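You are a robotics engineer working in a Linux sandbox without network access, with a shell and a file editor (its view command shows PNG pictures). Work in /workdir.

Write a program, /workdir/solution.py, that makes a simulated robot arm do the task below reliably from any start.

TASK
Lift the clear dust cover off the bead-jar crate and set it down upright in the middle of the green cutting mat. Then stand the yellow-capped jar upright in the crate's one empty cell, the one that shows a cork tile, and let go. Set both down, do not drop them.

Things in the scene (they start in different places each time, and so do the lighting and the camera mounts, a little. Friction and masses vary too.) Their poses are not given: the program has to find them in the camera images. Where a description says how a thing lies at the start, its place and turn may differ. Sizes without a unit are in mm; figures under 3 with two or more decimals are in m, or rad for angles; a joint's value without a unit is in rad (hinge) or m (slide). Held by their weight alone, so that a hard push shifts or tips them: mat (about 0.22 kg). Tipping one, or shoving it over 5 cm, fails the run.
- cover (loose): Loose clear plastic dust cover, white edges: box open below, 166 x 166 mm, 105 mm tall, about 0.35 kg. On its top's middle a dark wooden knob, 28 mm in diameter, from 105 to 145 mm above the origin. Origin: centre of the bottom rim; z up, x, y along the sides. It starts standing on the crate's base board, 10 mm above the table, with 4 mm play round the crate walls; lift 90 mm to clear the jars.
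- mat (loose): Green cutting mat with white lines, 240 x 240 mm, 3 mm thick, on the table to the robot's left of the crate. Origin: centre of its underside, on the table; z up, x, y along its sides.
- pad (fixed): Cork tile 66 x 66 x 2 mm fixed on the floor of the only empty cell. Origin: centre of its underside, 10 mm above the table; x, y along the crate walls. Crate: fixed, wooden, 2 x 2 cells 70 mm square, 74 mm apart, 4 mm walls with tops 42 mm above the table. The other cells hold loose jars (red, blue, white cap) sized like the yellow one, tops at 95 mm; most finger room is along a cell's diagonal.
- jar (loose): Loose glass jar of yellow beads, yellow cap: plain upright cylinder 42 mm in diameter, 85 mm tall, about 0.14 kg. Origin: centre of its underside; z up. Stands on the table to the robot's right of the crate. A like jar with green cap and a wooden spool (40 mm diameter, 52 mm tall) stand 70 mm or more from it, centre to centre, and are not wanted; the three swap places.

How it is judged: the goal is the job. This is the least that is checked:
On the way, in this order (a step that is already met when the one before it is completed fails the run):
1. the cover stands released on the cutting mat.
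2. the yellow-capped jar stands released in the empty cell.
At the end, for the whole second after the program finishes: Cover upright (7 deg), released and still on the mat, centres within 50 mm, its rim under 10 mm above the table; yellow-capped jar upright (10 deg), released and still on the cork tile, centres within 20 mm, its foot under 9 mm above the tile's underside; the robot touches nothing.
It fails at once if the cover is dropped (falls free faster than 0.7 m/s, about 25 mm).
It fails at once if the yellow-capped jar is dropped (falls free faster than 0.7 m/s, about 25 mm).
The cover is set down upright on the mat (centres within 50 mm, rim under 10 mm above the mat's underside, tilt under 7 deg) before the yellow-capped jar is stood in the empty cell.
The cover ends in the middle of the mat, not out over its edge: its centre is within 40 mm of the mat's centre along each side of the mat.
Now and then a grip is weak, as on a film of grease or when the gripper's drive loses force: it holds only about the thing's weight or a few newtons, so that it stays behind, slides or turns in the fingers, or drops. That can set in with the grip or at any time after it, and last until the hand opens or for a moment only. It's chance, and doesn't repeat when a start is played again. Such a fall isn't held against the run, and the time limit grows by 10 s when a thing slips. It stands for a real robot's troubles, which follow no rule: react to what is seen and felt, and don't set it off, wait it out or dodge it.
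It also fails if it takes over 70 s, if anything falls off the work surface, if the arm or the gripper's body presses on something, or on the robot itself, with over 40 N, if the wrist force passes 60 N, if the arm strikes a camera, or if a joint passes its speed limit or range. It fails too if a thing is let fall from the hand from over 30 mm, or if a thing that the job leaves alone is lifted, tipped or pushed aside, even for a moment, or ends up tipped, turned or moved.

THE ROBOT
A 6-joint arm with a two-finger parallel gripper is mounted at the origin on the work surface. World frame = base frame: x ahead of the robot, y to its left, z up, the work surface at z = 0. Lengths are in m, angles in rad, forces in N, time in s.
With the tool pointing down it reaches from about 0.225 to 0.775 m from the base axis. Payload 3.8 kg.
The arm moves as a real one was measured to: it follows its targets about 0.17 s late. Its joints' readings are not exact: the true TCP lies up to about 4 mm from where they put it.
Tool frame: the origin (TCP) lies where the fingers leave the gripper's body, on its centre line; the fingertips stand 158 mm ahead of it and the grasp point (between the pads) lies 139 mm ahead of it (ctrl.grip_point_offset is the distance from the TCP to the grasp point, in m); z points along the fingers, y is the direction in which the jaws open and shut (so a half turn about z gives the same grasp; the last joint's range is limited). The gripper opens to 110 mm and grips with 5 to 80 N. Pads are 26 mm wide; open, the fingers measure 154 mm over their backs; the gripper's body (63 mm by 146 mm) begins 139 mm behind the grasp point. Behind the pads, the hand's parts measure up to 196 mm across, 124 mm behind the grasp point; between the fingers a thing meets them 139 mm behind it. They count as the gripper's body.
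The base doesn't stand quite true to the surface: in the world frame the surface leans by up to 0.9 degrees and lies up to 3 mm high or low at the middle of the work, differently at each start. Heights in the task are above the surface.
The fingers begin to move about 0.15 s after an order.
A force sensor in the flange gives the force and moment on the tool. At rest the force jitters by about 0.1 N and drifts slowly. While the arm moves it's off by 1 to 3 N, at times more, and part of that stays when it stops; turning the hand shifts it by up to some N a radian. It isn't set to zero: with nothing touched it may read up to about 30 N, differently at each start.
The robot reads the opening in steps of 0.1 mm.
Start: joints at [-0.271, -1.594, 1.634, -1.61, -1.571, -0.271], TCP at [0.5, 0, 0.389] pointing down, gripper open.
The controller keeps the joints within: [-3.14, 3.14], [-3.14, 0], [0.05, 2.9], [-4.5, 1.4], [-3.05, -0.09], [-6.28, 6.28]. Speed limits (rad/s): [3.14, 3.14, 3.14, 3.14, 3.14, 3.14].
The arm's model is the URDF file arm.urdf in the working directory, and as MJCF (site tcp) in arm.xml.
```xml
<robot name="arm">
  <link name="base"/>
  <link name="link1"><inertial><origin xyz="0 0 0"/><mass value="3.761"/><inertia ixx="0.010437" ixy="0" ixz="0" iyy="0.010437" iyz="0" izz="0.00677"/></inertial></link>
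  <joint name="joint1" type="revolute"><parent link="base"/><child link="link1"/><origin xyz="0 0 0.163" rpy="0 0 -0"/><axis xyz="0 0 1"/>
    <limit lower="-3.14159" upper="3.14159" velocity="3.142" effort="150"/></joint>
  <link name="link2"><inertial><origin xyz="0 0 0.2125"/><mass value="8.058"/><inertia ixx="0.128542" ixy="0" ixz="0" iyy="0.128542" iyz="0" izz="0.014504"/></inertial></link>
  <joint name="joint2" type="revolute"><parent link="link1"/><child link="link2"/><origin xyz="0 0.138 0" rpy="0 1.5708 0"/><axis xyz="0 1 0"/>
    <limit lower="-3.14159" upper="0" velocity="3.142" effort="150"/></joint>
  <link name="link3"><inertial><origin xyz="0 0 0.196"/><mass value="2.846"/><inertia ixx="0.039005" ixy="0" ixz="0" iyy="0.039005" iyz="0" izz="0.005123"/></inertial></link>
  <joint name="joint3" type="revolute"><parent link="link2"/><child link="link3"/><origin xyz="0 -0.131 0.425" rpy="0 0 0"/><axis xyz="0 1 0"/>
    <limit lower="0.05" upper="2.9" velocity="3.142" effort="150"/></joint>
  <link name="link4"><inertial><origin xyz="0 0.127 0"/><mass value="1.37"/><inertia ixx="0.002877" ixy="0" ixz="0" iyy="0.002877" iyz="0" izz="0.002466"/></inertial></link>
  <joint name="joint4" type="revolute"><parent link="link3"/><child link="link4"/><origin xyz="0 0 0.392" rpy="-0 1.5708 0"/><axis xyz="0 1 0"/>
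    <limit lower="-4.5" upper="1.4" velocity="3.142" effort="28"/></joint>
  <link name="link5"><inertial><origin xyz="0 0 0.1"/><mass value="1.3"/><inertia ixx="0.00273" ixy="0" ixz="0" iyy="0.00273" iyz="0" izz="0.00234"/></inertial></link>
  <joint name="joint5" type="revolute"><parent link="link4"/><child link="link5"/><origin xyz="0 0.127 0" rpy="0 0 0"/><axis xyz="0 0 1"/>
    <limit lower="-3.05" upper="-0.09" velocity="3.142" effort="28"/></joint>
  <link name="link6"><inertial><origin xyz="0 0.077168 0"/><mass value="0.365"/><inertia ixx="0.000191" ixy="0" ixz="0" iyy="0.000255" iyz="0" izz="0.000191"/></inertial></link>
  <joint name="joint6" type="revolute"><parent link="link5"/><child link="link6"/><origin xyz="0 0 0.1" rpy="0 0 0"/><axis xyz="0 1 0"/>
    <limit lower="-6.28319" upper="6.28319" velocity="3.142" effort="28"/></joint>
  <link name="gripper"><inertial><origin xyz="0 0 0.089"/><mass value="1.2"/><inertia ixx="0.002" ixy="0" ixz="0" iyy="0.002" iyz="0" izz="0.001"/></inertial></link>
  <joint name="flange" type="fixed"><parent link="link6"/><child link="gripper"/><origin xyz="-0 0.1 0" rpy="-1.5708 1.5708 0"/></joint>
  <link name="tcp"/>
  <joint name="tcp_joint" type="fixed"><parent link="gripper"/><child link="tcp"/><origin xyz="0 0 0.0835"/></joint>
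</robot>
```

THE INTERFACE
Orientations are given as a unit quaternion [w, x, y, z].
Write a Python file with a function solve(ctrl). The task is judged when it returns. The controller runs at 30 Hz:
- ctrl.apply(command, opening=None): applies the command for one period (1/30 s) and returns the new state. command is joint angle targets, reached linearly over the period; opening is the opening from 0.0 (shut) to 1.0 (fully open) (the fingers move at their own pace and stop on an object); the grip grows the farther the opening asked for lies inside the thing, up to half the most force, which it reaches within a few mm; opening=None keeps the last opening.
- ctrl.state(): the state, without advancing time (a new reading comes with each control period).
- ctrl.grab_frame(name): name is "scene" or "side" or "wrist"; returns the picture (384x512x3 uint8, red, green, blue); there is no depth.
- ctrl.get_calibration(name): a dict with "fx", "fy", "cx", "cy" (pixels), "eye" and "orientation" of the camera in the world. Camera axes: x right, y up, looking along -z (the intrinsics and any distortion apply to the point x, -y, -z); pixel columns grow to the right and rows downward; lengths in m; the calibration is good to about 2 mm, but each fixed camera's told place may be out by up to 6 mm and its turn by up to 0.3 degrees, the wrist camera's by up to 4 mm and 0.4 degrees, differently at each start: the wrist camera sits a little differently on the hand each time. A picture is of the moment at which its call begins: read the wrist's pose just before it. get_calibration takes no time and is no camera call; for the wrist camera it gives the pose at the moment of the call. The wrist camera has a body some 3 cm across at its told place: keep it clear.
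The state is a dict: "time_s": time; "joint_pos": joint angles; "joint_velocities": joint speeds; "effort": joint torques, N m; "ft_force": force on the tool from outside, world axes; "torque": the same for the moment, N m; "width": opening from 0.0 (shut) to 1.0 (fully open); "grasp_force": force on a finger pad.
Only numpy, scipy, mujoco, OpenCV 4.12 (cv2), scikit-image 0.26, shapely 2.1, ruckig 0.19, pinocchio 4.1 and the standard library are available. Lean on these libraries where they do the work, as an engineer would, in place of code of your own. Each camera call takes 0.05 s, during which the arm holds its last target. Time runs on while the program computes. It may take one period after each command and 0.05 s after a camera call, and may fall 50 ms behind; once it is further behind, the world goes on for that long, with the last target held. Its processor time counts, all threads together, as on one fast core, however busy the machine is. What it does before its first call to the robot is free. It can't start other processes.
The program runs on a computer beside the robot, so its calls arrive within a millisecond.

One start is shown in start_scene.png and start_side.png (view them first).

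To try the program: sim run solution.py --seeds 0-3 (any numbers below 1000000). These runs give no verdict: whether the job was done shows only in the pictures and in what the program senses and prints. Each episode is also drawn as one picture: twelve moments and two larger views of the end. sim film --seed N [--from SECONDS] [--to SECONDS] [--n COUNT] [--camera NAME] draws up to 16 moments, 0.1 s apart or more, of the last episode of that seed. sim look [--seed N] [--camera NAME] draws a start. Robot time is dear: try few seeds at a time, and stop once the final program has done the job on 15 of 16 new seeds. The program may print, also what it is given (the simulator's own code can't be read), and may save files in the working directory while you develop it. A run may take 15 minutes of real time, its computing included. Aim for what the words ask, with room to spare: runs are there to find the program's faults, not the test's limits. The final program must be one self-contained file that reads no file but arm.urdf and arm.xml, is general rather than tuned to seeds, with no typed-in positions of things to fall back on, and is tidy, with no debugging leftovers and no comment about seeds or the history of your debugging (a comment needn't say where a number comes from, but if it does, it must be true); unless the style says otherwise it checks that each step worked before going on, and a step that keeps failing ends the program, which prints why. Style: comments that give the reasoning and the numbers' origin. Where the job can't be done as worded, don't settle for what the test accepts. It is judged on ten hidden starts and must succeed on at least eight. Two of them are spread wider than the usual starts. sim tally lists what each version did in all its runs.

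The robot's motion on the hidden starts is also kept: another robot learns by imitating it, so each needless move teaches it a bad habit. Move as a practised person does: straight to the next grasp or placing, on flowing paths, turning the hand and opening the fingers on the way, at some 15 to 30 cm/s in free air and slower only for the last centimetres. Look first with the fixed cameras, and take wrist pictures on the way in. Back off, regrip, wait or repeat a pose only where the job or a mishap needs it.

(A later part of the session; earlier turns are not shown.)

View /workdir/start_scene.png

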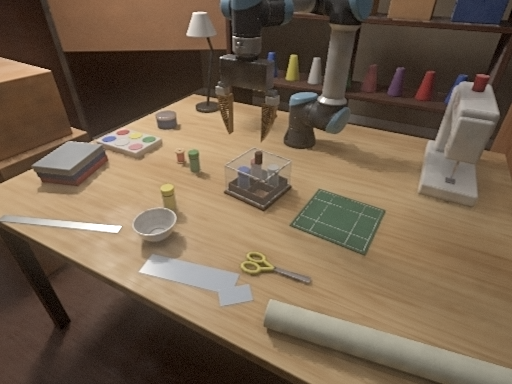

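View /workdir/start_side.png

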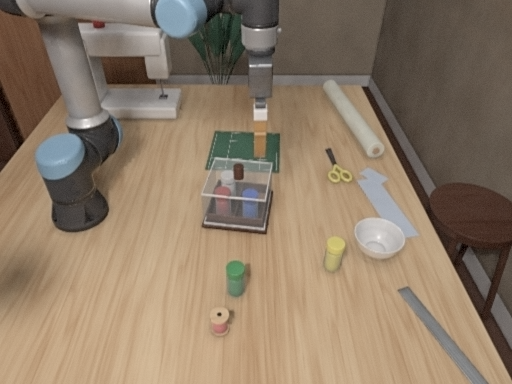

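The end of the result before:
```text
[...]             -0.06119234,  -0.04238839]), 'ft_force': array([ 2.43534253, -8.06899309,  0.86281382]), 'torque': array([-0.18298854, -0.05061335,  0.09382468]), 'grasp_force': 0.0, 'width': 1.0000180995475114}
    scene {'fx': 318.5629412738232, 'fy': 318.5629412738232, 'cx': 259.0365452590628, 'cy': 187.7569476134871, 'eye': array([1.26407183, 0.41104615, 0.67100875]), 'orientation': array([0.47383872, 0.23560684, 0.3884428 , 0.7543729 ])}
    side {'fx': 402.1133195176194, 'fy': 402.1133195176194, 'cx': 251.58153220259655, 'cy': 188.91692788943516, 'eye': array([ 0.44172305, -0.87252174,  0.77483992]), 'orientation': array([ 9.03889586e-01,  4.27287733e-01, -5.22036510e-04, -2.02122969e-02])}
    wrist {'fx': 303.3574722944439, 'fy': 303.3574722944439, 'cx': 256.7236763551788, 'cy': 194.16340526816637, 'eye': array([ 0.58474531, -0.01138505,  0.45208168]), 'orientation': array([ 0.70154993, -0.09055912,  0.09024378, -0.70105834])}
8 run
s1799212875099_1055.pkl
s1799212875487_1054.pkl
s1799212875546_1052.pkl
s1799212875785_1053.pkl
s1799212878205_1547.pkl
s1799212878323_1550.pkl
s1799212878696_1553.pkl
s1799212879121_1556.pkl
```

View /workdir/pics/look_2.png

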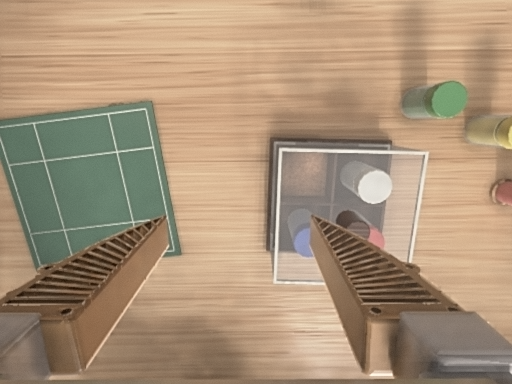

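```bash
cd /workdir; cat > mont.py <<'E'
import pickle,glob,cv2,numpy as np
D=[pickle.load(open(f,'rb')) for f in sorted(glob.glob('d/s*.pkl'))]
for n in ('scene','side','wrist'):
    ims=[d[n][0][:,:,::-1] for d in D]+[np.zeros((384,512,3),np.uint8)]
    cv2.imwrite('m_%s.png'%n,np.vstack([np.hstack(ims[i:i+3]) for i in (0,3,6)]))
E
python mont.py
```

View /workdir/m_scene.png

View /workdir/m_side.png

View /workdir/m_wrist.png

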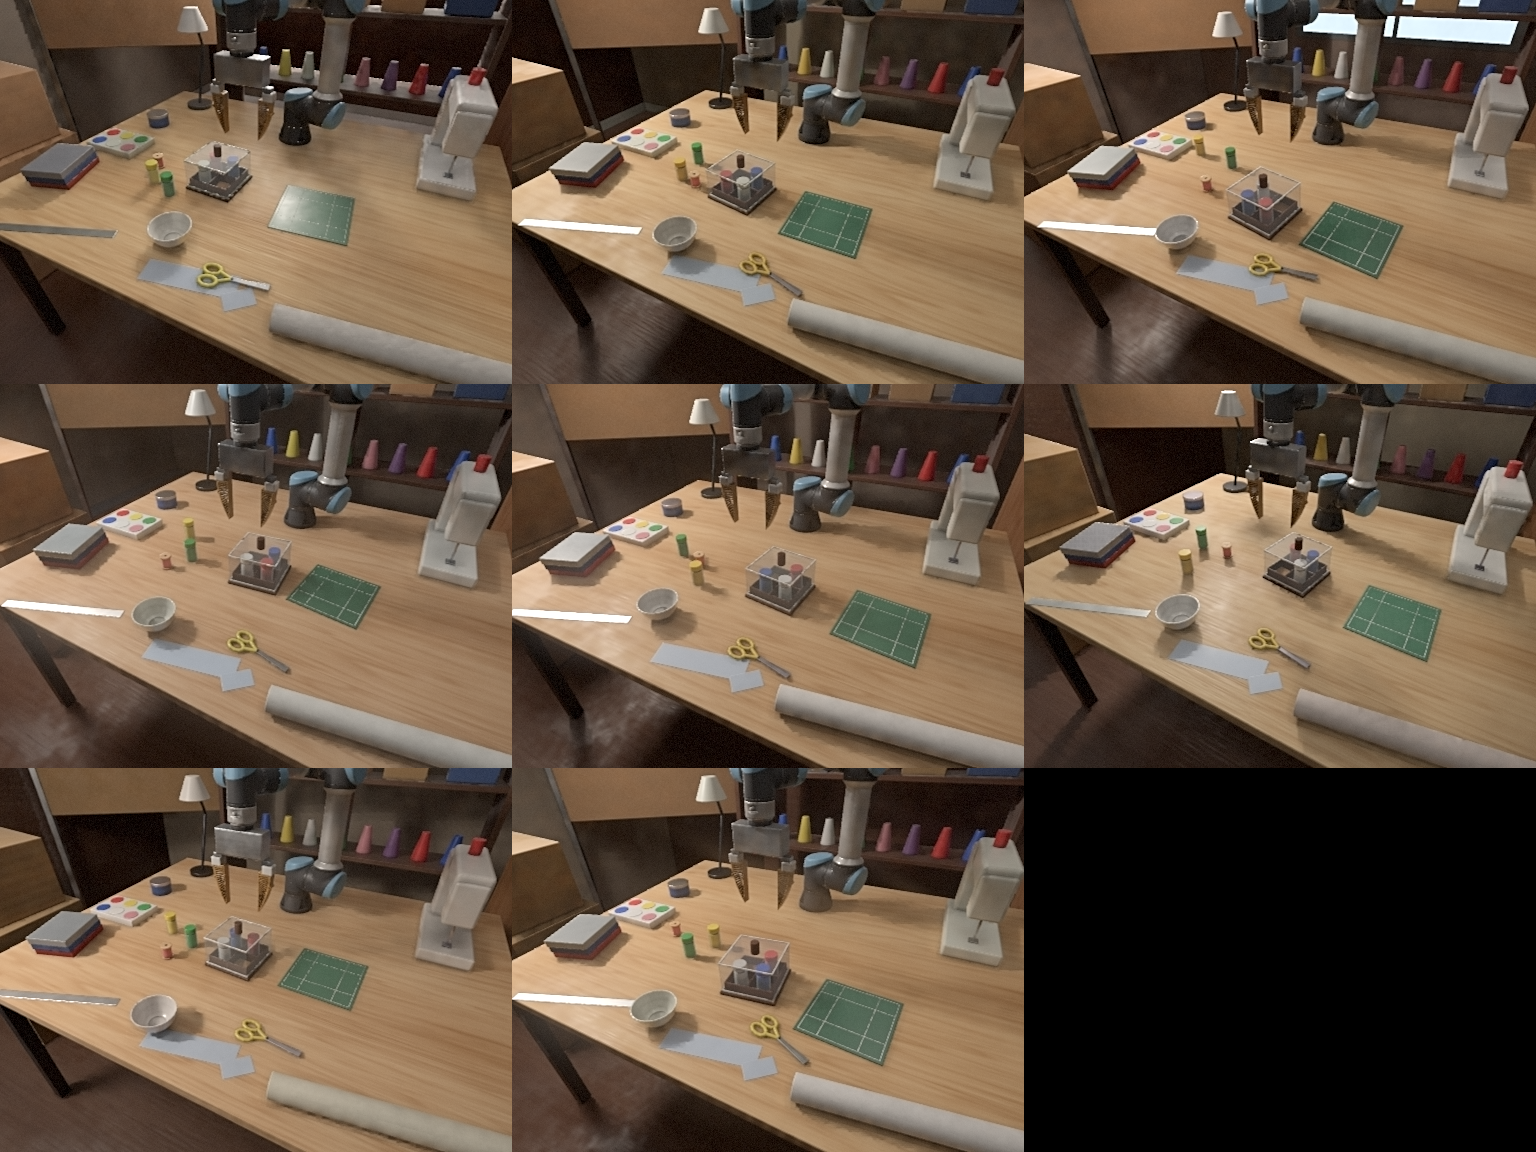

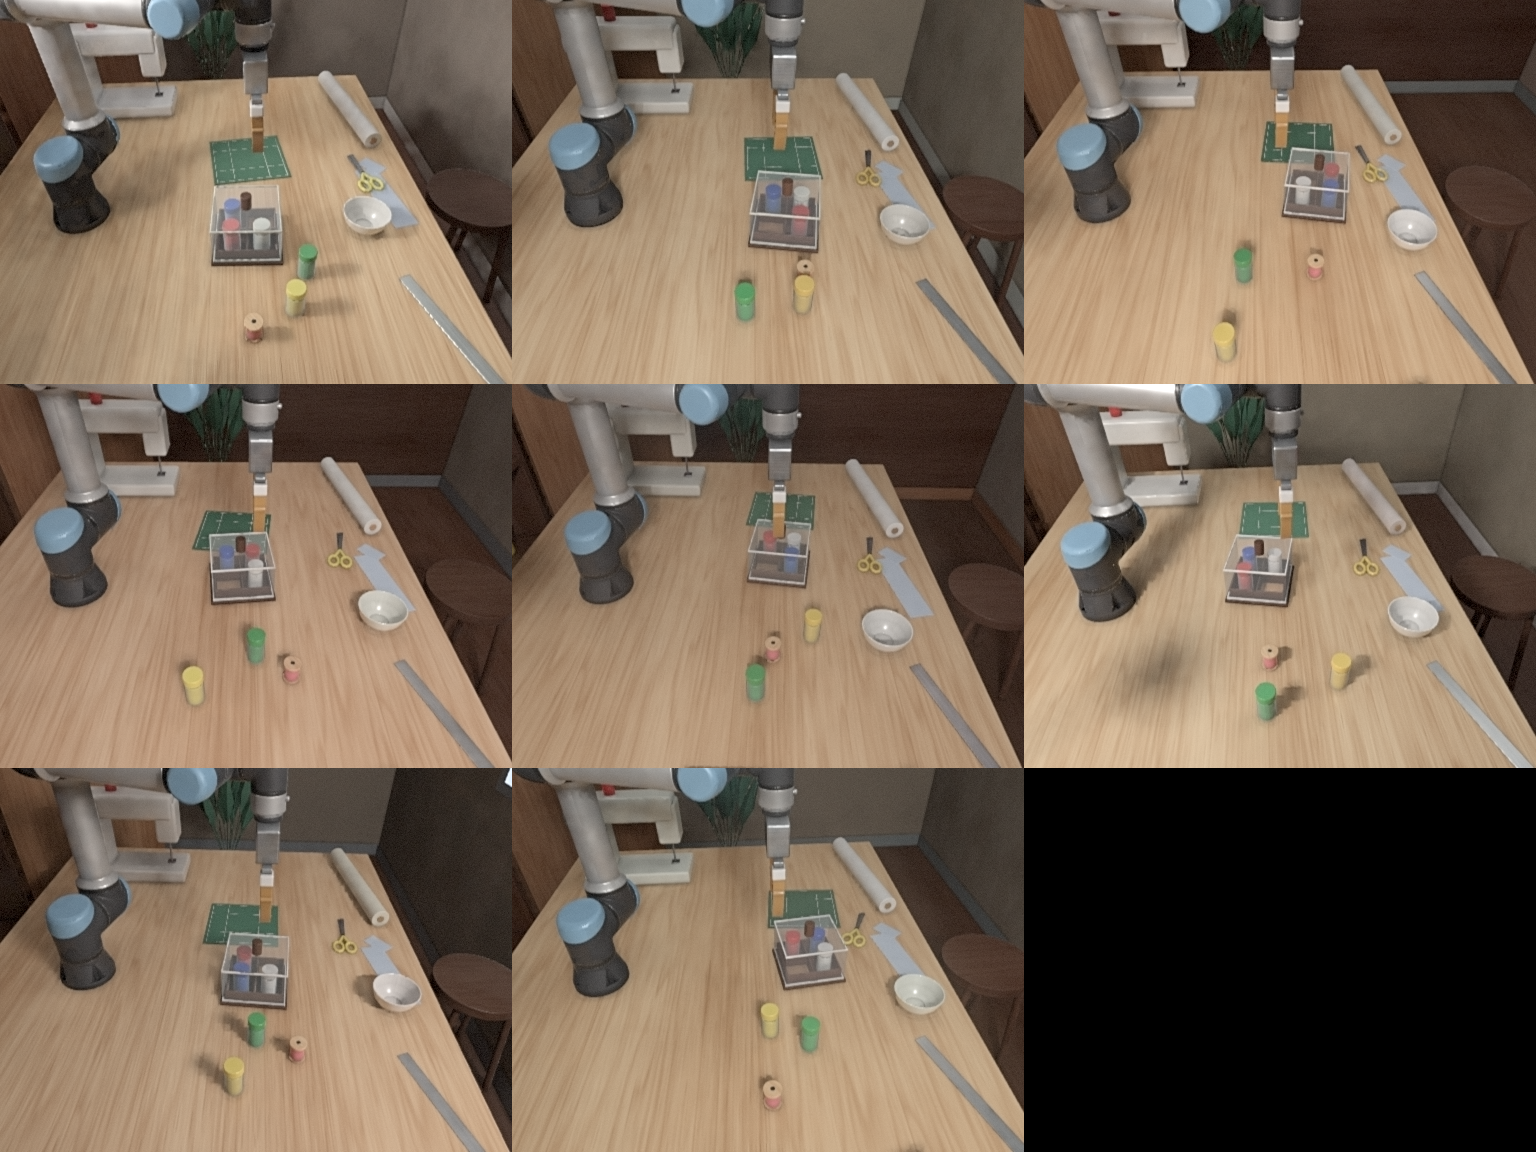

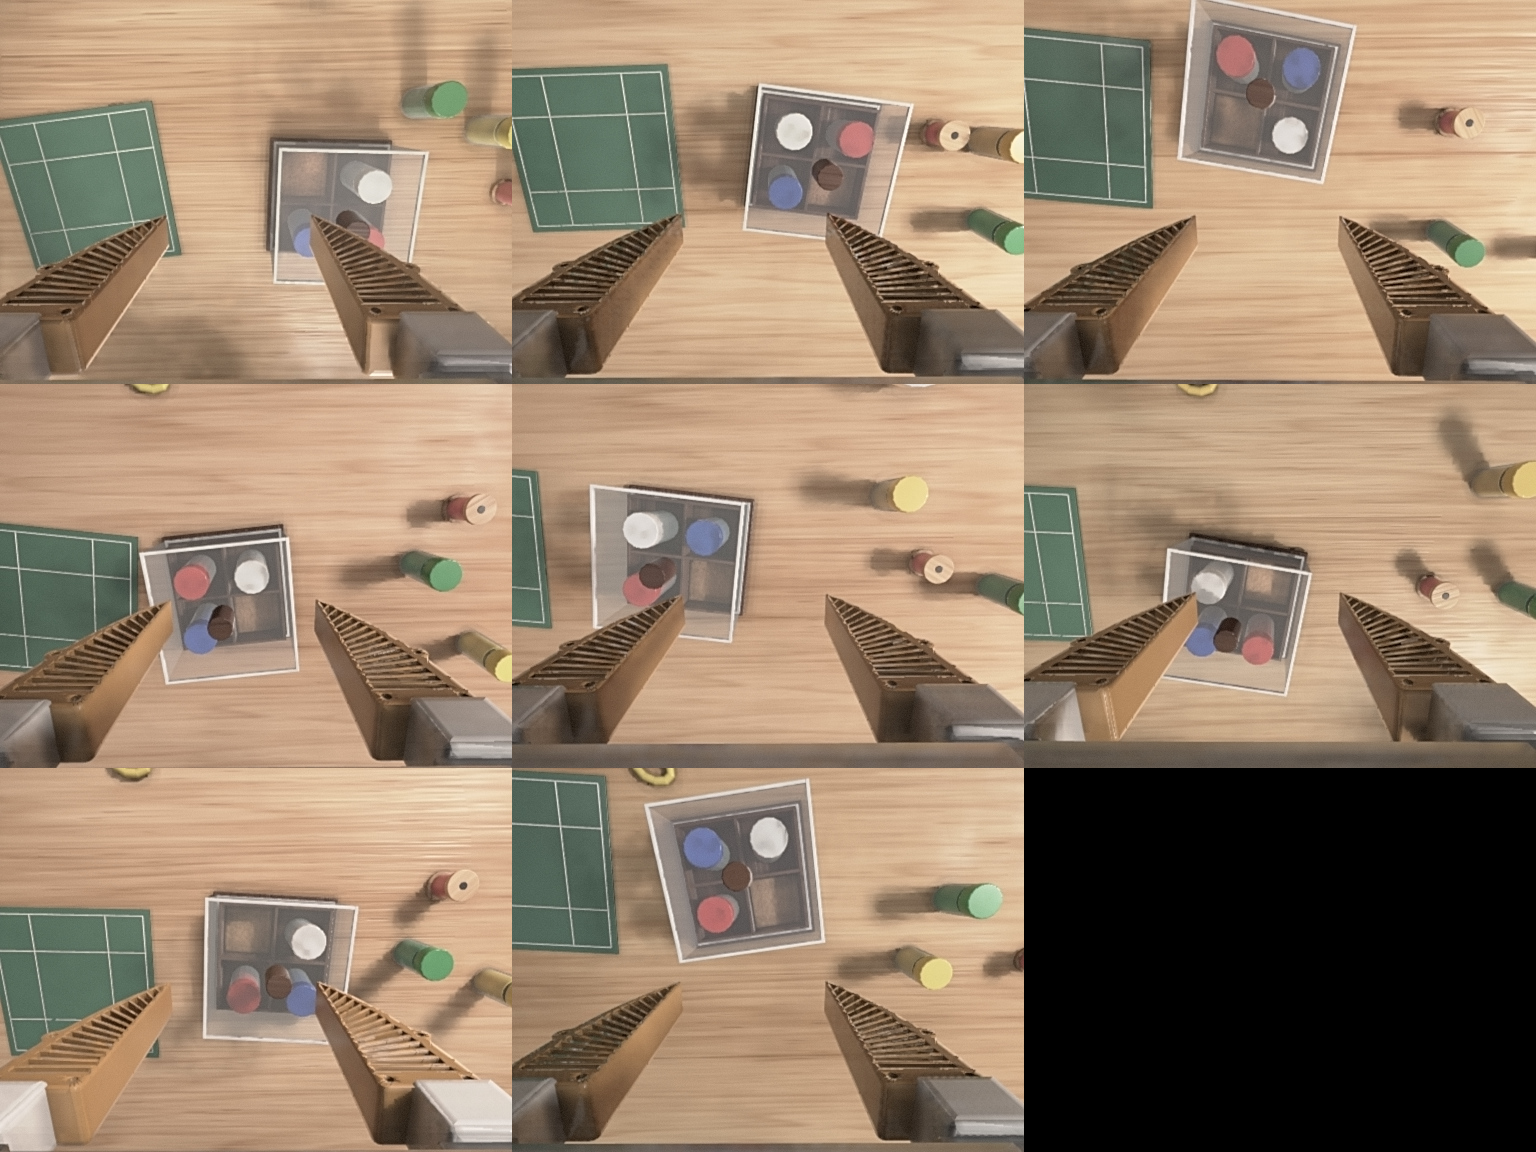

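```bash
cd /workdir; cat > z.py <<'E'
import pickle,glob,cv2,numpy as np
from scipy.spatial.transform import Rotation as Ro
D=[pickle.load(open(f,'rb')) for f in sorted(glob.glob('d/s*.pkl'))]
a=D[7]['wrist'][0][:220,110:500]; b=D[0]['side'][0][130:350,170:360]; c=D[0]['scene'][0][100:320,140:340]
im=np.vstack([a,np.hstack([b,c])])
cv2.imwrite('z.png',cv2.resize(im[:,:,::-1],None,fx=3,fy=3,interpolation=cv2.INTER_CUBIC))
rows=[]
for i in (0,3,5,6):
  r=[]
  for n in ('scene','side','wrist'):
    f=cv2.GaussianBlur(D[i][n][0],(0,0),.8).astype(np.float32)+8
    R,G,B=f[...,0],f[...,1],f[...,2]
    u=np.log(R/G); v=np.log(G/B)
    y=v-1.6*u
    r.append(np.clip(np.dstack([y*0,y*400,-u*1200]),0,255).astype(np.uint8))
  rows.append(np.hstack(r))
cv2.imwrite('z2.png',np.vstack(rows))
E
python z.py
```

View /workdir/z.png

View /workdir/z2.png

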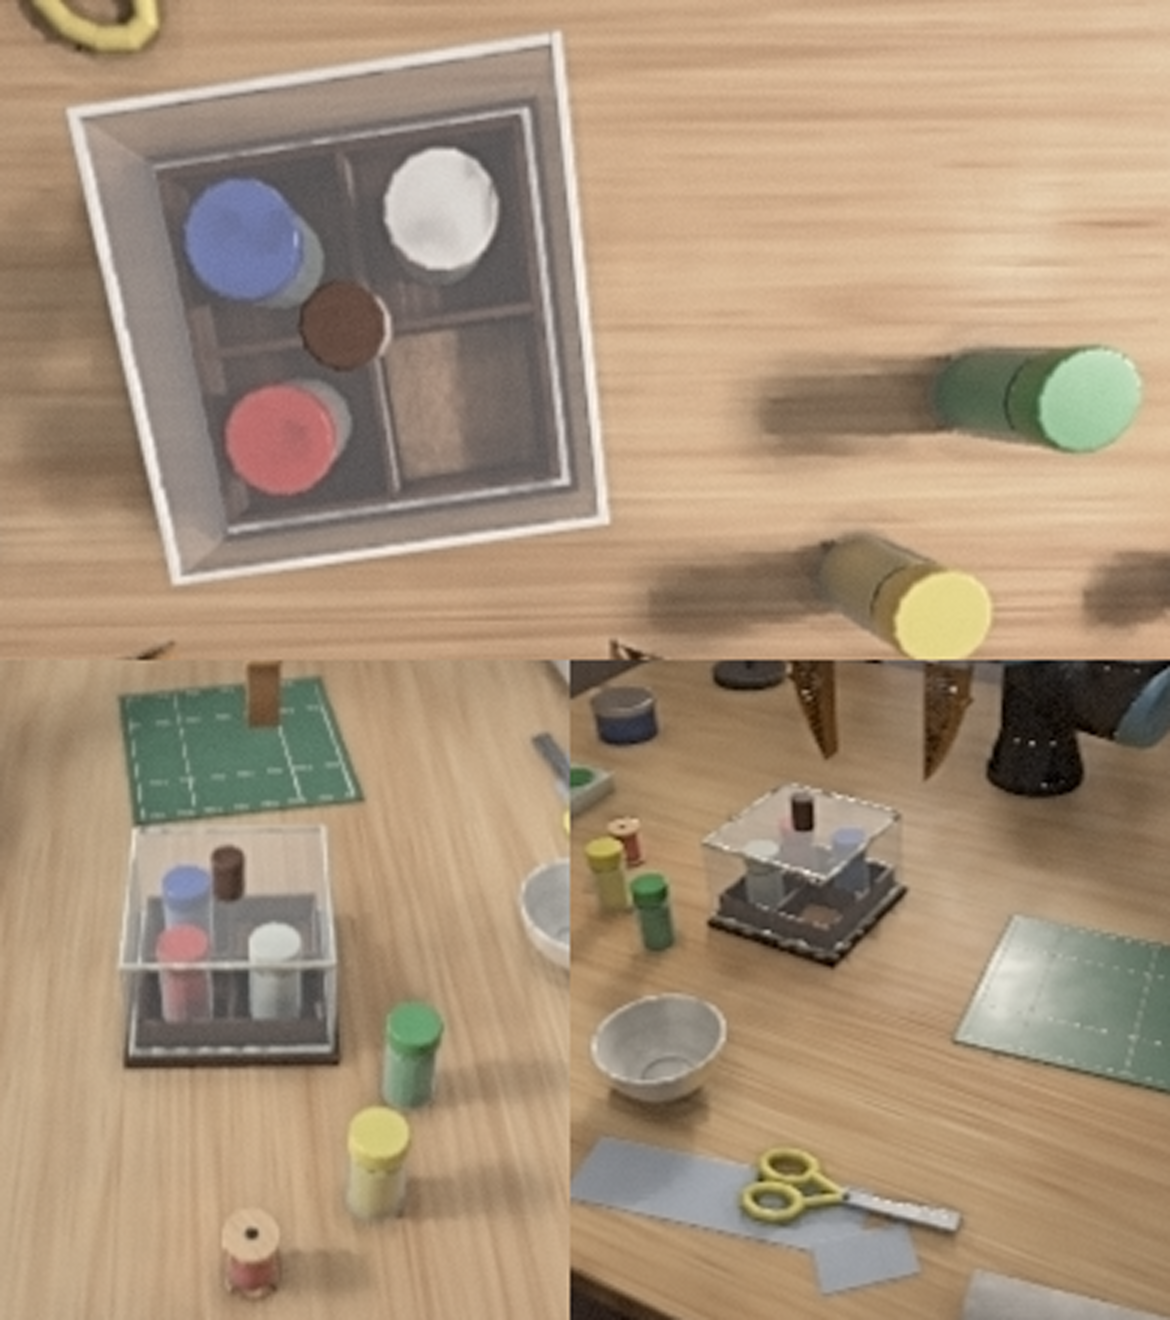

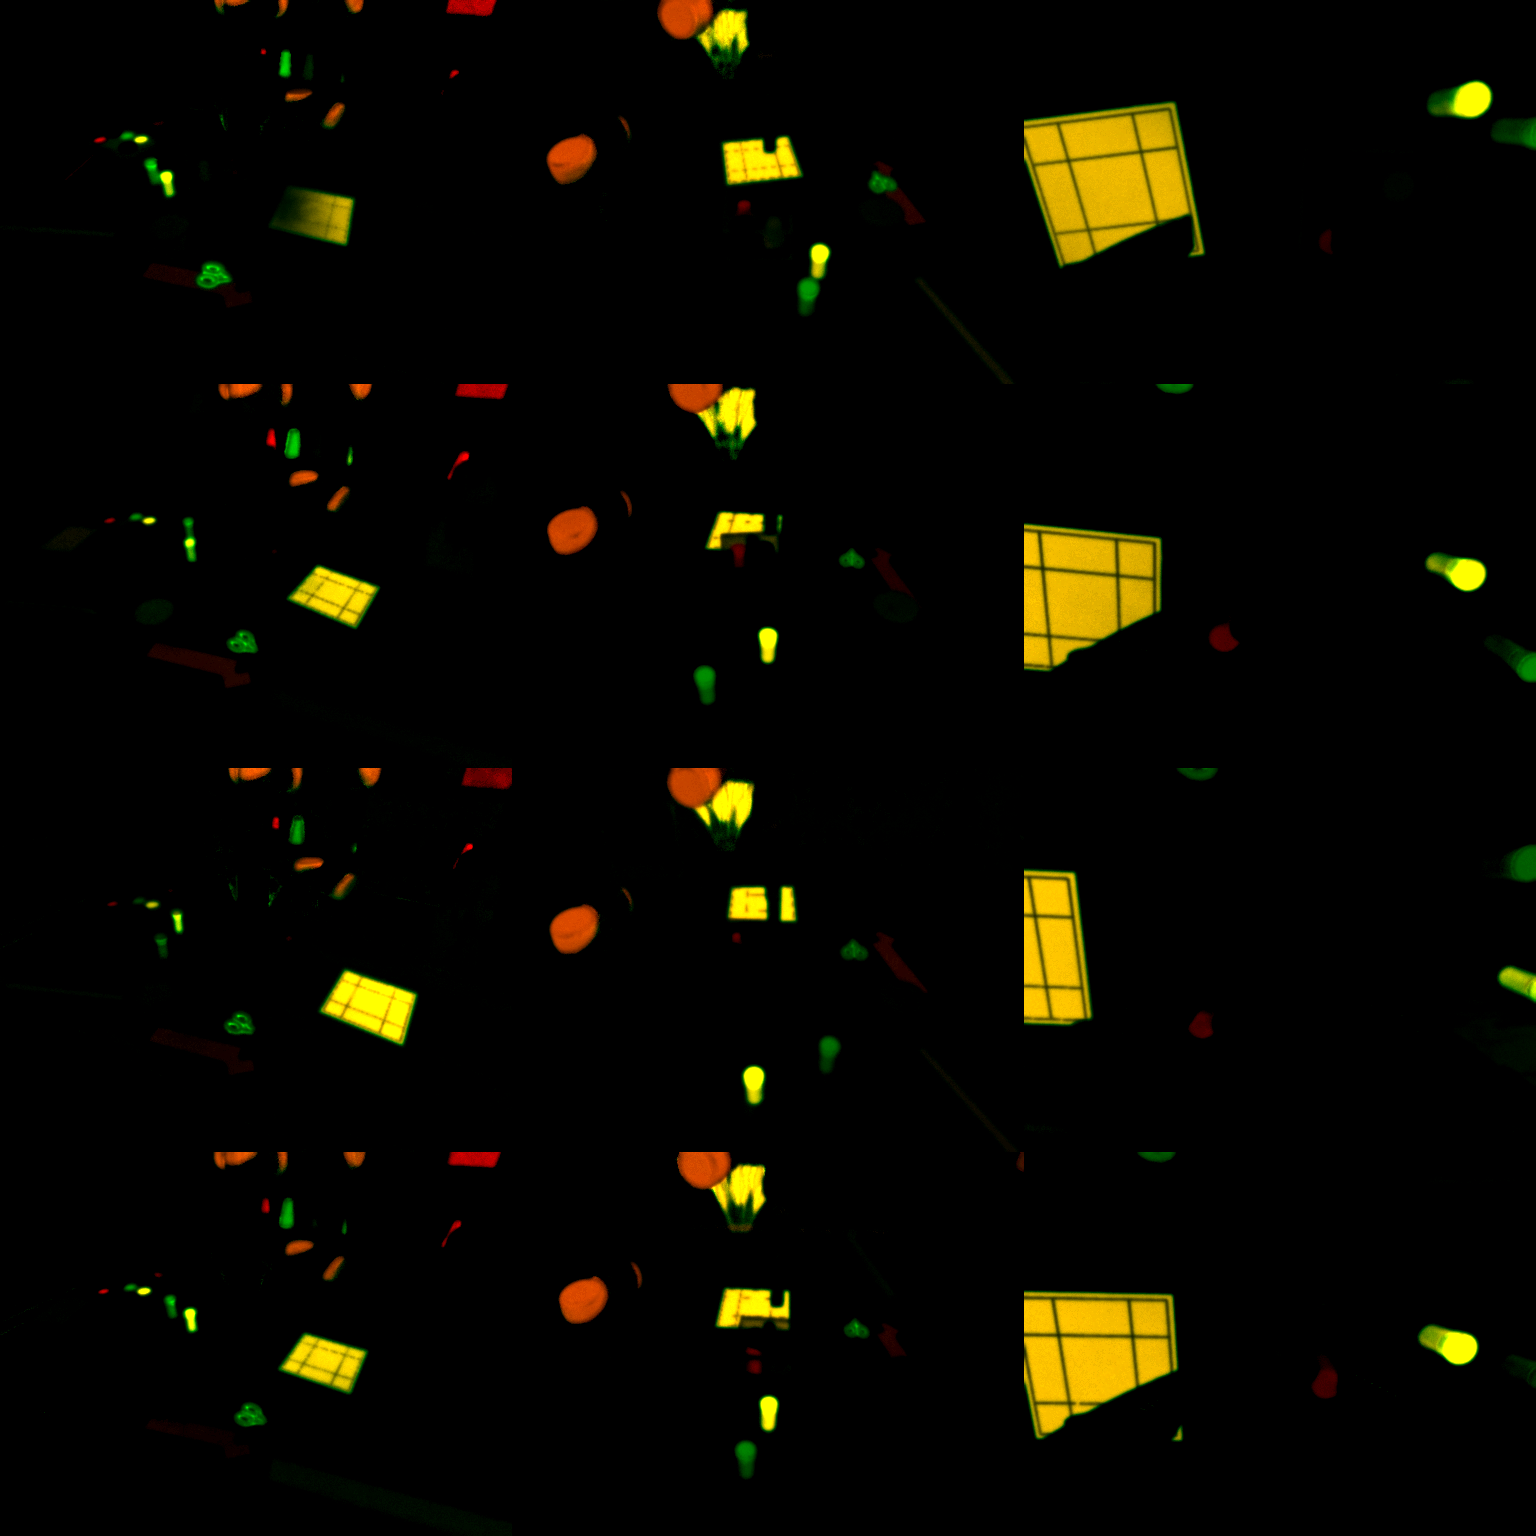

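```bash
cd /workdir; cat > col.py <<'E'
import pickle,glob,cv2,numpy as np
D=[pickle.load(open(f,'rb')) for f in sorted(glob.glob('d/s*.pkl'))]
def uv(im):
    f=np.log(cv2.GaussianBlur(im,(0,0),.8).astype(np.float32)+8); return f[...,0]-f[...,1],f[...,1]-f[...,2]
P={0:dict(ycap=(296,288),ybody=(295,306),gcap=(308,252),gbody=(307,270),spool=(254,332),sptop=(250,321),mat=(240,165),knob=(246,202)),
5:dict(ycap=(317,278),ybody=(316,297),gcap=(242,307),gbody=(242,326),spool=(246,277),mat=(240,137),knob=(235,164)),
3:dict(ycap=(193,291),ybody=(195,311),gcap=(256,252),gbody=(256,270),spool=(292,290),mat=(215,147),knob=(241,161)),
2:dict(ycap=(200,331),ybody=(201,351),gcap=(219,257),gbody=(219,274),spool=(292,271),mat=(255,142),knob=(296,163))}
for i,d in enumerate(D):
    print(i,[ (n,np.round([np.median(a[200:330,150:350] if n!='wrist' else a[:200]) for a in uv(d[n][0])],2)) for n in ('scene','side','wrist')])
for i,p in P.items():
    im=D[i]['side'][0];u,v=uv(im);u0,v0=[np.median(a[200:330,150:350]) for a in (u,v)]
    print(i,{k:(round(float(u[y,x]-u0),2),round(float(v[y,x]-v0),2),int(im[y,x,1])) for k,(x,y) in p.items()})
im=D[7]['wrist'][0];u,v=uv(im);u0,v0=[np.median(a[:200]) for a in (u,v)]
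print({k:(round(float(u[y,x]-u0),2),round(float(v[y,x]-v0),2),int(im[y,x,1])) for k,(x,y) in dict(ycap=(424,205),yside=(406,200),ybody=(395,192),gcap=(472,133),cork=(252,135),cork2=(272,135),floor=(240,85),knob=(224,108),fing=(380,290)).items()})
E
python col.py
```

```text
0 [('scene', array([0.18, 0.26], dtype=float32)), ('side', array([0.15, 0.21], dtype=float32)), ('wrist', array([0.18, 0.21], dtype=float32))]
1 [('scene', array([0.17, 0.26], dtype=float32)), ('side', array([0.14, 0.2 ], dtype=float32)), ('wrist', array([0.14, 0.19], dtype=float32))]
2 [('scene', array([0.19, 0.26], dtype=float32)), ('side', array([0.17, 0.22], dtype=float32)), ('wrist', array([0.13, 0.17], dtype=float32))]
3 [('scene', array([0.19, 0.23], dtype=float32)), ('side', array([0.19, 0.19], dtype=float32)), ('wrist', array([0.19, 0.18], dtype=float32))]
4 [('scene', array([0.2 , 0.25], dtype=float32)), ('side', array([0.17, 0.21], dtype=float32)), ('wrist', array([0.18, 0.19], dtype=float32))]
5 [('scene', array([0.15, 0.22], dtype=float32)), ('side', array([0.14, 0.2 ], dtype=float32)), ('wrist', array([0.16, 0.2 ], dtype=float32))]
6 [('scene', array([0.2 , 0.26], dtype=float32)), ('side', array([0.17, 0.2 ], dtype=float32)), ('wrist', array([0.18, 0.19], dtype=float32))]
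7 [('scene', array([0.19, 0.26], dtype=float32)), ('side', array([0.16, 0.22], dtype=float32)), ('wrist', array([0.14, 0.18], dtype=float32))]
0 {'ycap': (-0.1, 0.24, 201), 'ybody': (-0.04, 0.12, 138), 'gcap': (-0.54, 0.11, 161), 'gbody': (-0.31, 0.01, 122), 'spool': (0.25, 0.01, 79), 'sptop': (-0.02, -0.02, 177), 'mat': (-0.42, -0.05, 124), 'knob': (0.08, -0.06, 67)}
5 {'ycap': (-0.02, 0.26, 189), 'ybody': (-0.01, 0.14, 167), 'gcap': (-0.58, 0.15, 168), 'gbody': (-0.33, 0.04, 148), 'spool': (0.26, -0.14, 124), 'mat': (-0.44, -0.03, 119), 'knob': (0.13, -0.03, 67)}
3 {'ycap': (-0.12, 0.28, 187), 'ybody': (-0.1, 0.17, 178), 'gcap': (-0.6, 0.19, 140), 'gbody': (-0.41, 0.04, 146), 'spool': (0.22, -0.17, 131), 'mat': (-0.39, -0.05, 84), 'knob': (0.09, -0.04, 67)}
2 {'ycap': (-0.05, 0.25, 186), 'ybody': (-0.06, 0.09, 183), 'gcap': (-0.61, 0.16, 143), 'gbody': (-0.38, 0.02, 151), 'spool': (0.23, -0.18, 140), 'mat': (0.08, 0.16, 132), 'knob': (0.11, -0.05, 74)}
{'ycap': (-0.07, 0.22, 214), 'yside': (0.06, 0.26, 110), 'ybody': (0.01, 0.11, 108), 'gcap': (-0.32, 0.01, 209), 'cork': (0.01, -0.06, 135), 'cork2': (-0.04, -0.12, 106), 'floor': (-0.09, -0.16, 89), 'knob': (0.12, -0.06, 80), 'fing': (0.12, 0.17, 62)}
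```

```bash
cd /workdir; mkdir -p src; cat > src/a_head.py <<'E'
"""Move the dust cover from the crate to the mat, then stand the yellow jar in the empty cell.

The fixed cameras find everything to within a centimetre, wrist pictures taken on the way in
refine that to a few millimetres, and the force sensor ends each set-down. A load that slips
is looked for again and picked up from where it came to rest.

Units are m, rad, N and s. Sizes of things and of the hand are from the task description.
"""
from collections import deque, namedtuple
from functools import cached_property

import cv2
import mujoco
import numpy as np
import ruckig
from scipy.optimize import differential_evolution, least_squares
from scipy.spatial.transform import Rotation
from shapely.geometry import LineString, Point, Polygon

cv2.setNumThreads(1)  # the time of all threads is charged, so more of them gain nothing

COVER_HALF, COVER_HEIGHT = 0.083, 0.105
KNOB_WIDTH, KNOB_TOP = 0.028, 0.145
MAT_HALF, MAT_TOP = 0.120, 0.003
BOARD_TOP, TILE_TOP, WALL_TOP, CRATE_JAR_TOP = 0.010, 0.012, 0.042, 0.095
CELL_OFFSET = 0.037  # half the cells' pitch
JAR_RADIUS, JAR_HEIGHT = 0.021, 0.085
SPOOL_HEIGHT = 0.052
FULL_OPENING, FINGER_THICKNESS, PAD_WIDTH = 0.110, 0.022, 0.026
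TIP_AHEAD = 0.019  # fingertips beyond the grasp point

# Measured in wrist pictures, as the task does not give them.
BOARD_HALF = 0.088
COVER_EDGE_INSET = 0.0015  # from the cover's outside to the middle of a white edge

UP = np.array([0.0, 0.0, 1.0])
QUARTER = np.pi / 2
CORNERS = np.array([[1, 1], [-1, 1], [-1, -1], [1, -1]], float)


class Failure(Exception):
    """The job cannot go on; the message says why."""


class Mishap(Exception):
    """This attempt at a step went wrong; look again and retry."""


def wrap(angle, period):
    """The equivalent of `angle` nearest to zero, for a thing that repeats every `period`."""
    return (angle + period / 2) % period - period / 2


def turn(pose):
    """Rotation matrix of a pose (x, y, z, yaw, tilt about world x, tilt about world y)."""
    c, s = np.cos(pose[3]), np.sin(pose[3])
    tilt = cv2.Rodrigues(np.array([pose[4], pose[5], 0.0]))[0]
    return tilt @ np.array([[c, -s, 0], [s, c, 0], [0, 0, 1]])


def place(pose, points):
    """World coordinates of points given in the frame of a pose."""
    return np.asarray(points) @ turn(pose).T + pose[:3]


def level_pose(xy, z, yaw=0.0):
    return np.array([xy[0], xy[1], z, yaw, 0.0, 0.0])


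E
cat > src/b_vision.py <<'E'
# ------------------------------------------------------------------ pictures

class Grid:
    """A rectangle of the table, sampled for top-down maps (rows along x, columns along y)."""

    def __init__(self, low, high, step):
        self.low, self.step = np.asarray(low, float), step
        self.shape = tuple(np.round((np.asarray(high) - self.low) / step).astype(int) + 1)

    @classmethod
    def around(cls, xy, half, step):
        return cls(np.asarray(xy[:2]) - half, np.asarray(xy[:2]) + half, step)

    def peak(self, scores):
        index = np.unravel_index(np.argmax(scores), scores.shape)
        return self.low + self.step * np.array(index), float(scores[index])

    def disc_mean(self, values, radius):
        size = 2 * round(radius / self.step) + 1
        disc = cv2.getStructuringElement(cv2.MORPH_ELLIPSE, (size, size)).astype(np.float32)
        return cv2.filter2D(values, -1, disc / disc.sum(), borderType=cv2.BORDER_CONSTANT)

    def best_square(self, maps, half, weight):
        """Centre and yaw at which a square pattern matches all of `maps` best.

        `weight` gives the pattern from the distance outside the square's outline.
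        """
        reach = round(1.5 * half / self.step) + 3
        x, y = np.mgrid[-reach:reach + 1, -reach:reach + 1] * self.step
        found = []
        for yaw in np.radians(np.arange(-45, 45, 6)):
            c, s = np.cos(yaw), np.sin(yaw)
            kernel = weight(np.maximum(abs(c * x + s * y), abs(c * y - s * x)) - half)
            kernel = (kernel / kernel[kernel > 0].sum()).astype(np.float32)
            scores = [cv2.filter2D(m, -1, kernel, borderType=cv2.BORDER_CONSTANT) for m in maps]
            xy, score = self.peak(np.prod(np.maximum(scores, 0), axis=0) ** (1 / len(maps)))
            found.append((xy, yaw, score))
        return max(found, key=lambda f: f[2])


# The part of the table ahead of the base that the arm reaches with its tool down.
TABLE = Grid((0.15, -0.65), (0.80, 0.65), 0.005)


class View:
    """A picture with its calibration, and the colour maps made from it on demand."""

    def __init__(self, image, calibration, hand_parts=()):
        self.image = image
        c = calibration
        self.eye = np.asarray(c["eye"], float)
        axes = Rotation.from_quat(np.roll(c["orientation"], -1)).as_matrix() * [1, -1, -1]
        lens = np.array([[c["fx"], 0, c["cx"]], [0, c["fy"], c["cy"]], [0, 0, 1]])
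        self.matrix = lens @ axes.T
        self.clear = np.ones(image.shape[:2], np.float32)  # 0 where the hand hides the scene
        for part in hand_parts:
            hull = cv2.convexHull(self.project(part).astype(np.int32))
            cv2.fillConvexPoly(self.clear, hull, 0)

    def project(self, points):
        rays = (points - self.eye) @ self.matrix.T
        return rays[..., :2] / np.maximum(rays[..., 2:], 1e-3)

    @staticmethod
    def sample(values, pixels):
        """Values at an array (rows, columns, 2) of pixel positions; 0 outside the picture."""
        return cv2.remap(values, pixels.astype(np.float32), None, cv2.INTER_LINEAR)

    def at(self, values, points):
        return self.sample(values, self.project(points)[None])[0]

    def plan(self, values, grid, z):
        """Top-down map of `values`, right for whatever lies at height z."""
        to_world = np.column_stack([[0, grid.step, 0], [grid.step, 0, 0],
                                    np.append(grid.low, z) - self.eye])
        return cv2.warpPerspective(values * self.clear, self.matrix @ to_world, grid.shape[::-1],
                                   flags=cv2.INTER_LINEAR | cv2.WARP_INVERSE_MAP)

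    @cached_property
    def rgb(self):
        return cv2.split(cv2.GaussianBlur(self.image.astype(np.float32), (3, 3), 0.7))

    @cached_property
    def tint(self):
        """log(R/G) and log(G/B) less the table's, which cancels the light's level and colour."""
        r, g, b = (cv2.log(channel + 8) for channel in self.rgb)
        bright = g[::6, ::6] > np.median(g[::6, ::6])  # the table is the bulk of the bright half
        return [t - np.median(t[::6, ::6][bright]) for t in (r - g, g - b)]

    # Colour scores run from 0 to 1. Tints measured in the pictures: yellow cap (-0.07, 0.25),
    # yellow beads (-0.04, 0.12), green cap (-0.55, 0.15), mat (-0.42, -0.05), spool's thread
    # (0.24, -0.15). Shade and the fingers raise both numbers alike.

    @cached_property
    def yellow(self):
        u, v = self.tint
        return np.clip((np.minimum(v + np.minimum(u + 0.15, 0), v - u) - 0.05) / 0.15, 0, 1)

    @cached_property
    def green(self):
        u, v = self.tint
        return np.clip((np.minimum(v, 0) - u - 0.10) / 0.15, 0, 1)

    @cached_property
    def red(self):
        u, v = self.tint
        return np.clip((np.minimum(u, u - v) - 0.10) / 0.10, 0, 1)

    @cached_property
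    def white_lines(self):
        """Thin bright lines. Blue tells white from wood best; 25 levels is a plain line."""
        lines = cv2.morphologyEx(self.rgb[2], cv2.MORPH_TOPHAT, np.ones((5, 5), np.uint8))
        return np.clip((lines - 10) / 25, 0, 1)


# ------------------------------------------------------------------ fitting outlines

# Points on a thing's outline in its own frame, a point 1 mm to one side of each (outward where
# the outline has an outside), and `response`: pixel profiles across the outline -> edge strength.
Outline = namedtuple("Outline", "points beside response")


def square(half, z, count):
    along = np.linspace(-0.88, 0.88, count) * half
    sides = np.array([[1, 0, 0], [0, 1, 0], [-1, 0, 0], [0, -1, 0]], float)
    points = np.vstack([half * n + np.outer(along, np.cross(UP, n)) + z * UP for n in sides])
    return points, points + 0.001 * np.repeat(sides, count, axis=0)


def circle(radius, z, count):
    angles = np.linspace(0, 2 * np.pi, count, endpoint=False)
    out = np.column_stack([np.cos(angles), np.sin(angles), np.zeros(count)])
    return radius * out + z * UP, (radius + 0.001) * out + z * UP


def rise(profiles):
    """Change over the 2 pixels about each sample; samples are half a pixel apart."""
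    return np.roll(profiles, -2, axis=1) - np.roll(profiles, 2, axis=1)


def white_line(view, pixels):
    blue = view.sample(view.rgb[2], pixels)
    return blue - np.maximum(np.roll(blue, -6, axis=1), np.roll(blue, 6, axis=1))


def green_to_wood(view, pixels):
    return rise(view.sample(view.rgb[0], pixels) - view.sample(view.rgb[1], pixels))


def dark_to_wood(view, pixels):
    return rise(view.sample(view.rgb[0], pixels)) / 3


def yellow_to_other(view, pixels):
    return rise(view.sample(view.rgb[2], pixels) - view.sample(view.rgb[1], pixels))


EDGE_HALF = COVER_HALF - COVER_EDGE_INSET
LID = Outline(*square(EDGE_HALF, COVER_HEIGHT - COVER_EDGE_INSET, 16), white_line)
MAT = Outline(*square(MAT_HALF, MAT_TOP, 16), green_to_wood)
BOARD = Outline(*square(BOARD_HALF, BOARD_TOP, 16), dark_to_wood)
CAP = Outline(*circle(JAR_RADIUS, JAR_HEIGHT, 40), yellow_to_other)

MIN_EDGE = 7  # grey levels; above the pictures' noise and most of the wood grain


def find_edges(view, outline, pose, reach):
    """Search up to `reach` metres across the outline. Returns model points, pixels, normals."""
    centres = view.project(place(pose, outline.points))
    outward = view.project(place(pose, outline.beside)) - centres
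    tangents = np.cross(UP, outline.beside - outline.points)
    along = view.project(place(pose, outline.points + tangents)) - centres
    scale = np.linalg.norm(along, axis=1, keepdims=True)  # pixels per mm
    normals = along[:, ::-1] * [1, -1] / scale
    normals *= np.sign(np.sum(normals * outward, axis=1, keepdims=True))
    count = int(np.clip(2000 * reach * scale.max(), 4, 50))
    offsets = np.arange(-count - 6, count + 7) / 2  # 6 spare samples feed the response filters
    pixels = centres[:, None] + offsets[:, None] * normals[:, None]
    seen = view.sample(view.clear, pixels) > 0.99
    seen = cv2.erode(seen.astype(np.uint8), np.ones((1, 13), np.uint8))
    strength = (outline.response(view, pixels) * seen)[:, 6:-6]
    best = strength.argmax(axis=1)
    peak = strength.max(axis=1, keepdims=True)
    near = abs(np.arange(strength.shape[1]) - best[:, None]) <= 4
    weights = np.maximum(strength - 0.5 * peak, 0) * near + 1e-9
    shift = weights @ offsets[6:-6] / weights.sum(axis=1)
    good = (peak[:, 0] > MIN_EDGE) & (seen[:, count + 6] > 0)
    return outline.points[good], (centres + shift[:, None] * normals)[good], normals[good]


def fit(views, outline, pose, free, reaches=(0.012, 0.005, 0.003), slack=1.0):
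    """Refine the `free` entries of a pose on the pictures' edges.

    Returns the pose and the share of the outline that lies within `slack` pixels of an edge.
    """
    pose, free = np.array(pose, float), list(free)
    start = pose[free]
    unit = np.array([0.001, 0.001, 0.001, 0.01, 0.01, 0.01])[free]

    def misses(values):
        pose[free] = start + values * unit
        across = [np.sum((view.project(place(pose, points)) - pixels) * normals, axis=1)
                  for view, (points, pixels, normals) in zip(views, edges)]
        # The weak pull to the start holds any direction that the seen edges leave open.
        return np.concatenate(across + [0.05 * values])

    values = np.zeros(len(free))
    for reach in reaches:
        edges = [find_edges(view, outline, pose, reach) for view in views]
        values = least_squares(misses, values, loss="soft_l1" if reach > 0.01 else "cauchy",
                               f_scale=0.7 * slack, ftol=1e-3, max_nfev=10).x
        close = abs(misses(values)[:-len(free)]) < slack
    return pose, close.sum() / (len(views) * len(outline.points))


X, Y, Z, YAW, TILT_X, TILT_Y = range(6)


# ------------------------------------------------------------------ finding things

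def find_mat(fixed, wrist):
    """Pose of the mat. Glare or the hand may hide part of it from one camera, so all vote."""
    views = fixed + [wrist]
    green = np.mean([view.plan(view.green, TABLE, MAT_TOP) for view in views], axis=0)
    xy, yaw, score = TABLE.best_square(
        [green], MAT_HALF, lambda out: (out < 0) - 1.0 * ((out > 0) & (out < 0.02)))
    pose, share = fit(views, MAT, level_pose(xy, 0.0, yaw), (X, Y, YAW), (0.02, 0.012), slack=2.5)
    if score < 0.2 or share < 0.25:
        raise Failure("the mat was not found")
    return pose


def find_level_cover(fixed, rim_z):
    """Pose of the cover, from the white square of its lid, and how much of that was seen."""
    maps = [view.plan(cv2.GaussianBlur(view.white_lines, (3, 3), 0), TABLE, rim_z + COVER_HEIGHT)
            for view in fixed]
    # Lines inside or outside the square count against it, which rules out clutter. Widening
    # the response by two cells lets cameras agree that are told up to a centimetre wrong.
    maps = [cv2.dilate(m, np.ones((3, 3), np.uint8)) for m in maps]
    xy, yaw, _ = TABLE.best_square(
        maps, EDGE_HALF, lambda out: (abs(out) < 0.005) - 0.5 * (abs(out - 0.02) < 0.005))
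    return fit(fixed, LID, level_pose(xy, rim_z, yaw), (X, Y, YAW), (0.015, 0.01), slack=2.5)


def find_standing(views, colour, radius, heights, grid=TABLE):
    """Where a thing shows `colour` at each of `heights` to all cameras, and how fully (0 to 1).

    Flat clutter of the same colour is seen at different places by the cameras at those heights.
    One camera's view may be partly blocked, so the best of them lends a little to the others.
    """
    scores = [np.mean([grid.disc_mean(view.plan(getattr(view, colour), grid, z), 0.7 * radius)
                       for z in heights], axis=0) for view in views]
    return grid.peak(0.8 * np.min(scores, axis=0) + 0.2 * np.max(scores, axis=0))


JAR_LEVELS = (0.05, 0.07, 0.08)


def refine_jar(view, pose, search=0.03):
    """Pose of the upright jar from its cap in a wrist picture, and the share of cap edge seen."""
    grid = Grid.around(pose, search + JAR_RADIUS, 0.0015)
    # The cap's top is the brightest yellow; its side and the beads are in their own shade.
    top = view.plan(view.yellow * view.rgb[1], grid, pose[Z] + JAR_HEIGHT)
    xy, _ = grid.peak(grid.disc_mean(top, JAR_RADIUS))
    return fit([view], CAP, level_pose(xy, pose[Z]), (X, Y, Z), (0.005, 0.003))


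E
cat > t1.py <<'E'
import pickle,glob,time
exec(open('src/a_head.py').read()+open('src/b_vision.py').read())
np.set_printoptions(precision=4,suppress=True,linewidth=150)
D=[pickle.load(open(f,'rb')) for f in sorted(glob.glob('d/s*.pkl'))]
for d in D:
    V=[View(*d[n]) for n in ('scene','side','wrist')]
    t=time.time(); m=find_mat(V[:2],V[2]); t1=time.time()
    c,s=find_level_cover(V[:2],.01); t2=time.time()
    c2,s2=fit([V[2]],LID,c,(0,1,2,3)); t3=time.time()
    print('mat',m[:4],[fit([v],MAT,m,(0,1,3))[0][:2]-m[:2] for v in V]);print(' cov',c[:4],s,c2[:4],s2)
    y=find_standing(V[:2],'yellow',.021,JAR_LEVELS);g=find_standing(V[:2],'green',.021,JAR_LEVELS);r=find_standing(V[:2],'red',.02,(.015,.03)); t4=time.time()
    j=refine_jar(V[2],level_pose(y[0],0));t5=time.time()
    print(' ',y,g,r,j);print('  t',np.diff([t,t1,t2,t3,t4,t5]))
E
OMP_NUM_THREADS=1 python t1.py
```

```text
mat [0.4748 0.242  0.     0.0972] [array([ 0.0116, -0.0018]), array([ 0.0034, -0.0113]), array([-0.0039,  0.0012])]
 cov [ 0.4653 -0.1237  0.01   -0.0441] 0.53125 [ 0.4642 -0.1171  0.0125 -0.0189] 0.828125
  (array([ 0.565, -0.34 ]), 0.9831870198249817) (array([ 0.605, -0.24 ]), 0.9897247552871704) (array([ 0.47 , -0.395]), 0.22829559445381165) (array([ 0.5641, -0.3034, -0.002 ,  0.    ,  0.    ,  0.    ]), np.float64(0.025))
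  t [0.0591 0.0603 0.0069 0.0293 0.0091]
mat [0.5308 0.2435 0.     0.0335] [array([ 0.0057, -0.0014]), array([ 0.0041, -0.0134]), array([-0.0018,  0.0008])]
 cov [ 0.5256 -0.0811  0.01   -0.1261] 0.84375 [ 0.5245 -0.0734  0.0102 -0.1255] 0.921875
  (array([ 0.55 , -0.325]), 0.9627647995948792) (array([0.565, 0.205]), 0.991756796836853) (array([ 0.57, -0.25]), 0.1887858659029007) (array([ 0.5497, -0.3082,  0.0019,  0.    ,  0.    ,  0.    ]), np.float64(0.075))
  t [0.0483 0.0583 0.0073 0.0269 0.0063]
mat [ 0.5765  0.2978  0.     -0.1046] [array([0.0047, 0.0026]), array([0.008 , 0.0044]), array([-0.0026, -0.0022])]
 cov [ 0.6109  0.0105  0.01   -0.1664] 0.953125 [ 0.6043  0.008   0.0093 -0.1692] 0.953125
  (array([ 0.385, -0.435]), 0.8943554759025574) (array([0.59 , 0.245]), 0.998417854309082) (array([ 0.58 , -0.255]), 0.47577643394470215) (array([ 0.334, -0.486,  0.   ,  0.   ,  0.   ,  0.   ]), np.float64(0.0))
  t [0.0482 0.0565 0.0077 0.0279 0.0028]
mat [ 0.4233  0.2946  0.     -0.0983] [array([-0.0076, -0.0024]), array([0.0066, 0.0057]), array([0.    , 0.0016])]
 cov [0.4551 0.0244 0.01   0.0926] 0.703125 [0.4527 0.0275 0.0149 0.1061] 0.90625
  (array([ 0.355, -0.355]), 0.9742076992988586) (array([0.425, 0.24 ]), 0.9999995827674866) (array([ 0.565, -0.31 ]), 0.5786789655685425) (array([ 0.3683, -0.3446, -0.0033,  0.    ,  0.    ,  0.    ]), np.float64(0.3))
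  t [0.0456 0.0574 0.0061 0.0252 0.0052]
mat [ 0.5145  0.4437  0.     -0.0972] [array([-0.0006,  0.0002]), array([ 0.0008, -0.0007]), array([-0.0005,  0.0002])]
 cov [ 0.5038  0.1016  0.01   -0.1221] 0.8046875 [ 0.5077  0.107   0.0091 -0.1192] 0.859375
  (array([ 0.58 , -0.185]), 0.9071824550628662) (array([0.59, 0.37]), 0.9986685514450073) (array([0.47 , 0.235]), 0.19421324133872986) (array([ 0.5906, -0.1803, -0.0095,  0.    ,  0.    ,  0.    ]), np.float64(1.0))
  t [0.0454 0.0567 0.0064 0.0242 0.0074]
mat [ 0.4841  0.4056  0.     -0.0411] [array([-0.0016, -0.0015]), array([-0.0002,  0.0168]), array([0.0012, 0.0002])]
 cov [ 0.4283  0.0489  0.01   -0.1687] 0.7109375 [ 0.4348  0.0488  0.01   -0.1726] 0.84375
  (array([ 0.615, -0.3  ]), 0.7621213793754578) (array([0.565, 0.325]), 0.9986681342124939) (array([ 0.45, -0.25]), 0.6357381939888) (array([ 0.6071, -0.3116, -0.0181,  0.    ,  0.    ,  0.    ]), np.float64(0.575))
  t [0.0476 0.0587 0.0065 0.0254 0.008 ]
mat [ 0.4329  0.2687  0.     -0.0394] [array([ 0.0032, -0.0035]), array([0.0048, 0.0034]), array([-0.0031, -0.0001])]
 cov [ 0.4848 -0.029   0.01   -0.0803] 0.734375 [ 0.4821 -0.0343  0.016  -0.0545] 0.90625
  (array([ 0.44 , -0.365]), 0.9540973901748657) (array([0.46 , 0.205]), 0.9999902844429016) (array([ 0.58, -0.28]), 0.7107393145561218) (array([ 0.4516, -0.3215, -0.0036,  0.    ,  0.    ,  0.    ]), np.float64(0.125))
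  t [0.045  0.059  0.0081 0.0283 0.0071]
mat [ 0.6066  0.329   0.     -0.0515] [array([-0.0011, -0.002 ]), array([0.0014, 0.0063]), array([-0.0005,  0.0011])]
 cov [0.589  0.0168 0.01   0.1336] 0.8984375 [0.5908 0.0195 0.0133 0.1432] 1.0
  (array([ 0.47, -0.22]), 0.9717053174972534) (array([ 0.555, -0.275]), 0.9776151180267334) (array([ 0.465, -0.42 ]), 0.46079230308532715) (array([ 0.4701, -0.2293, -0.0114,  0.    ,  0.    ,  0.    ]), np.float64(1.0))
  t [0.0449 0.0586 0.0061 0.025  0.0064]
```

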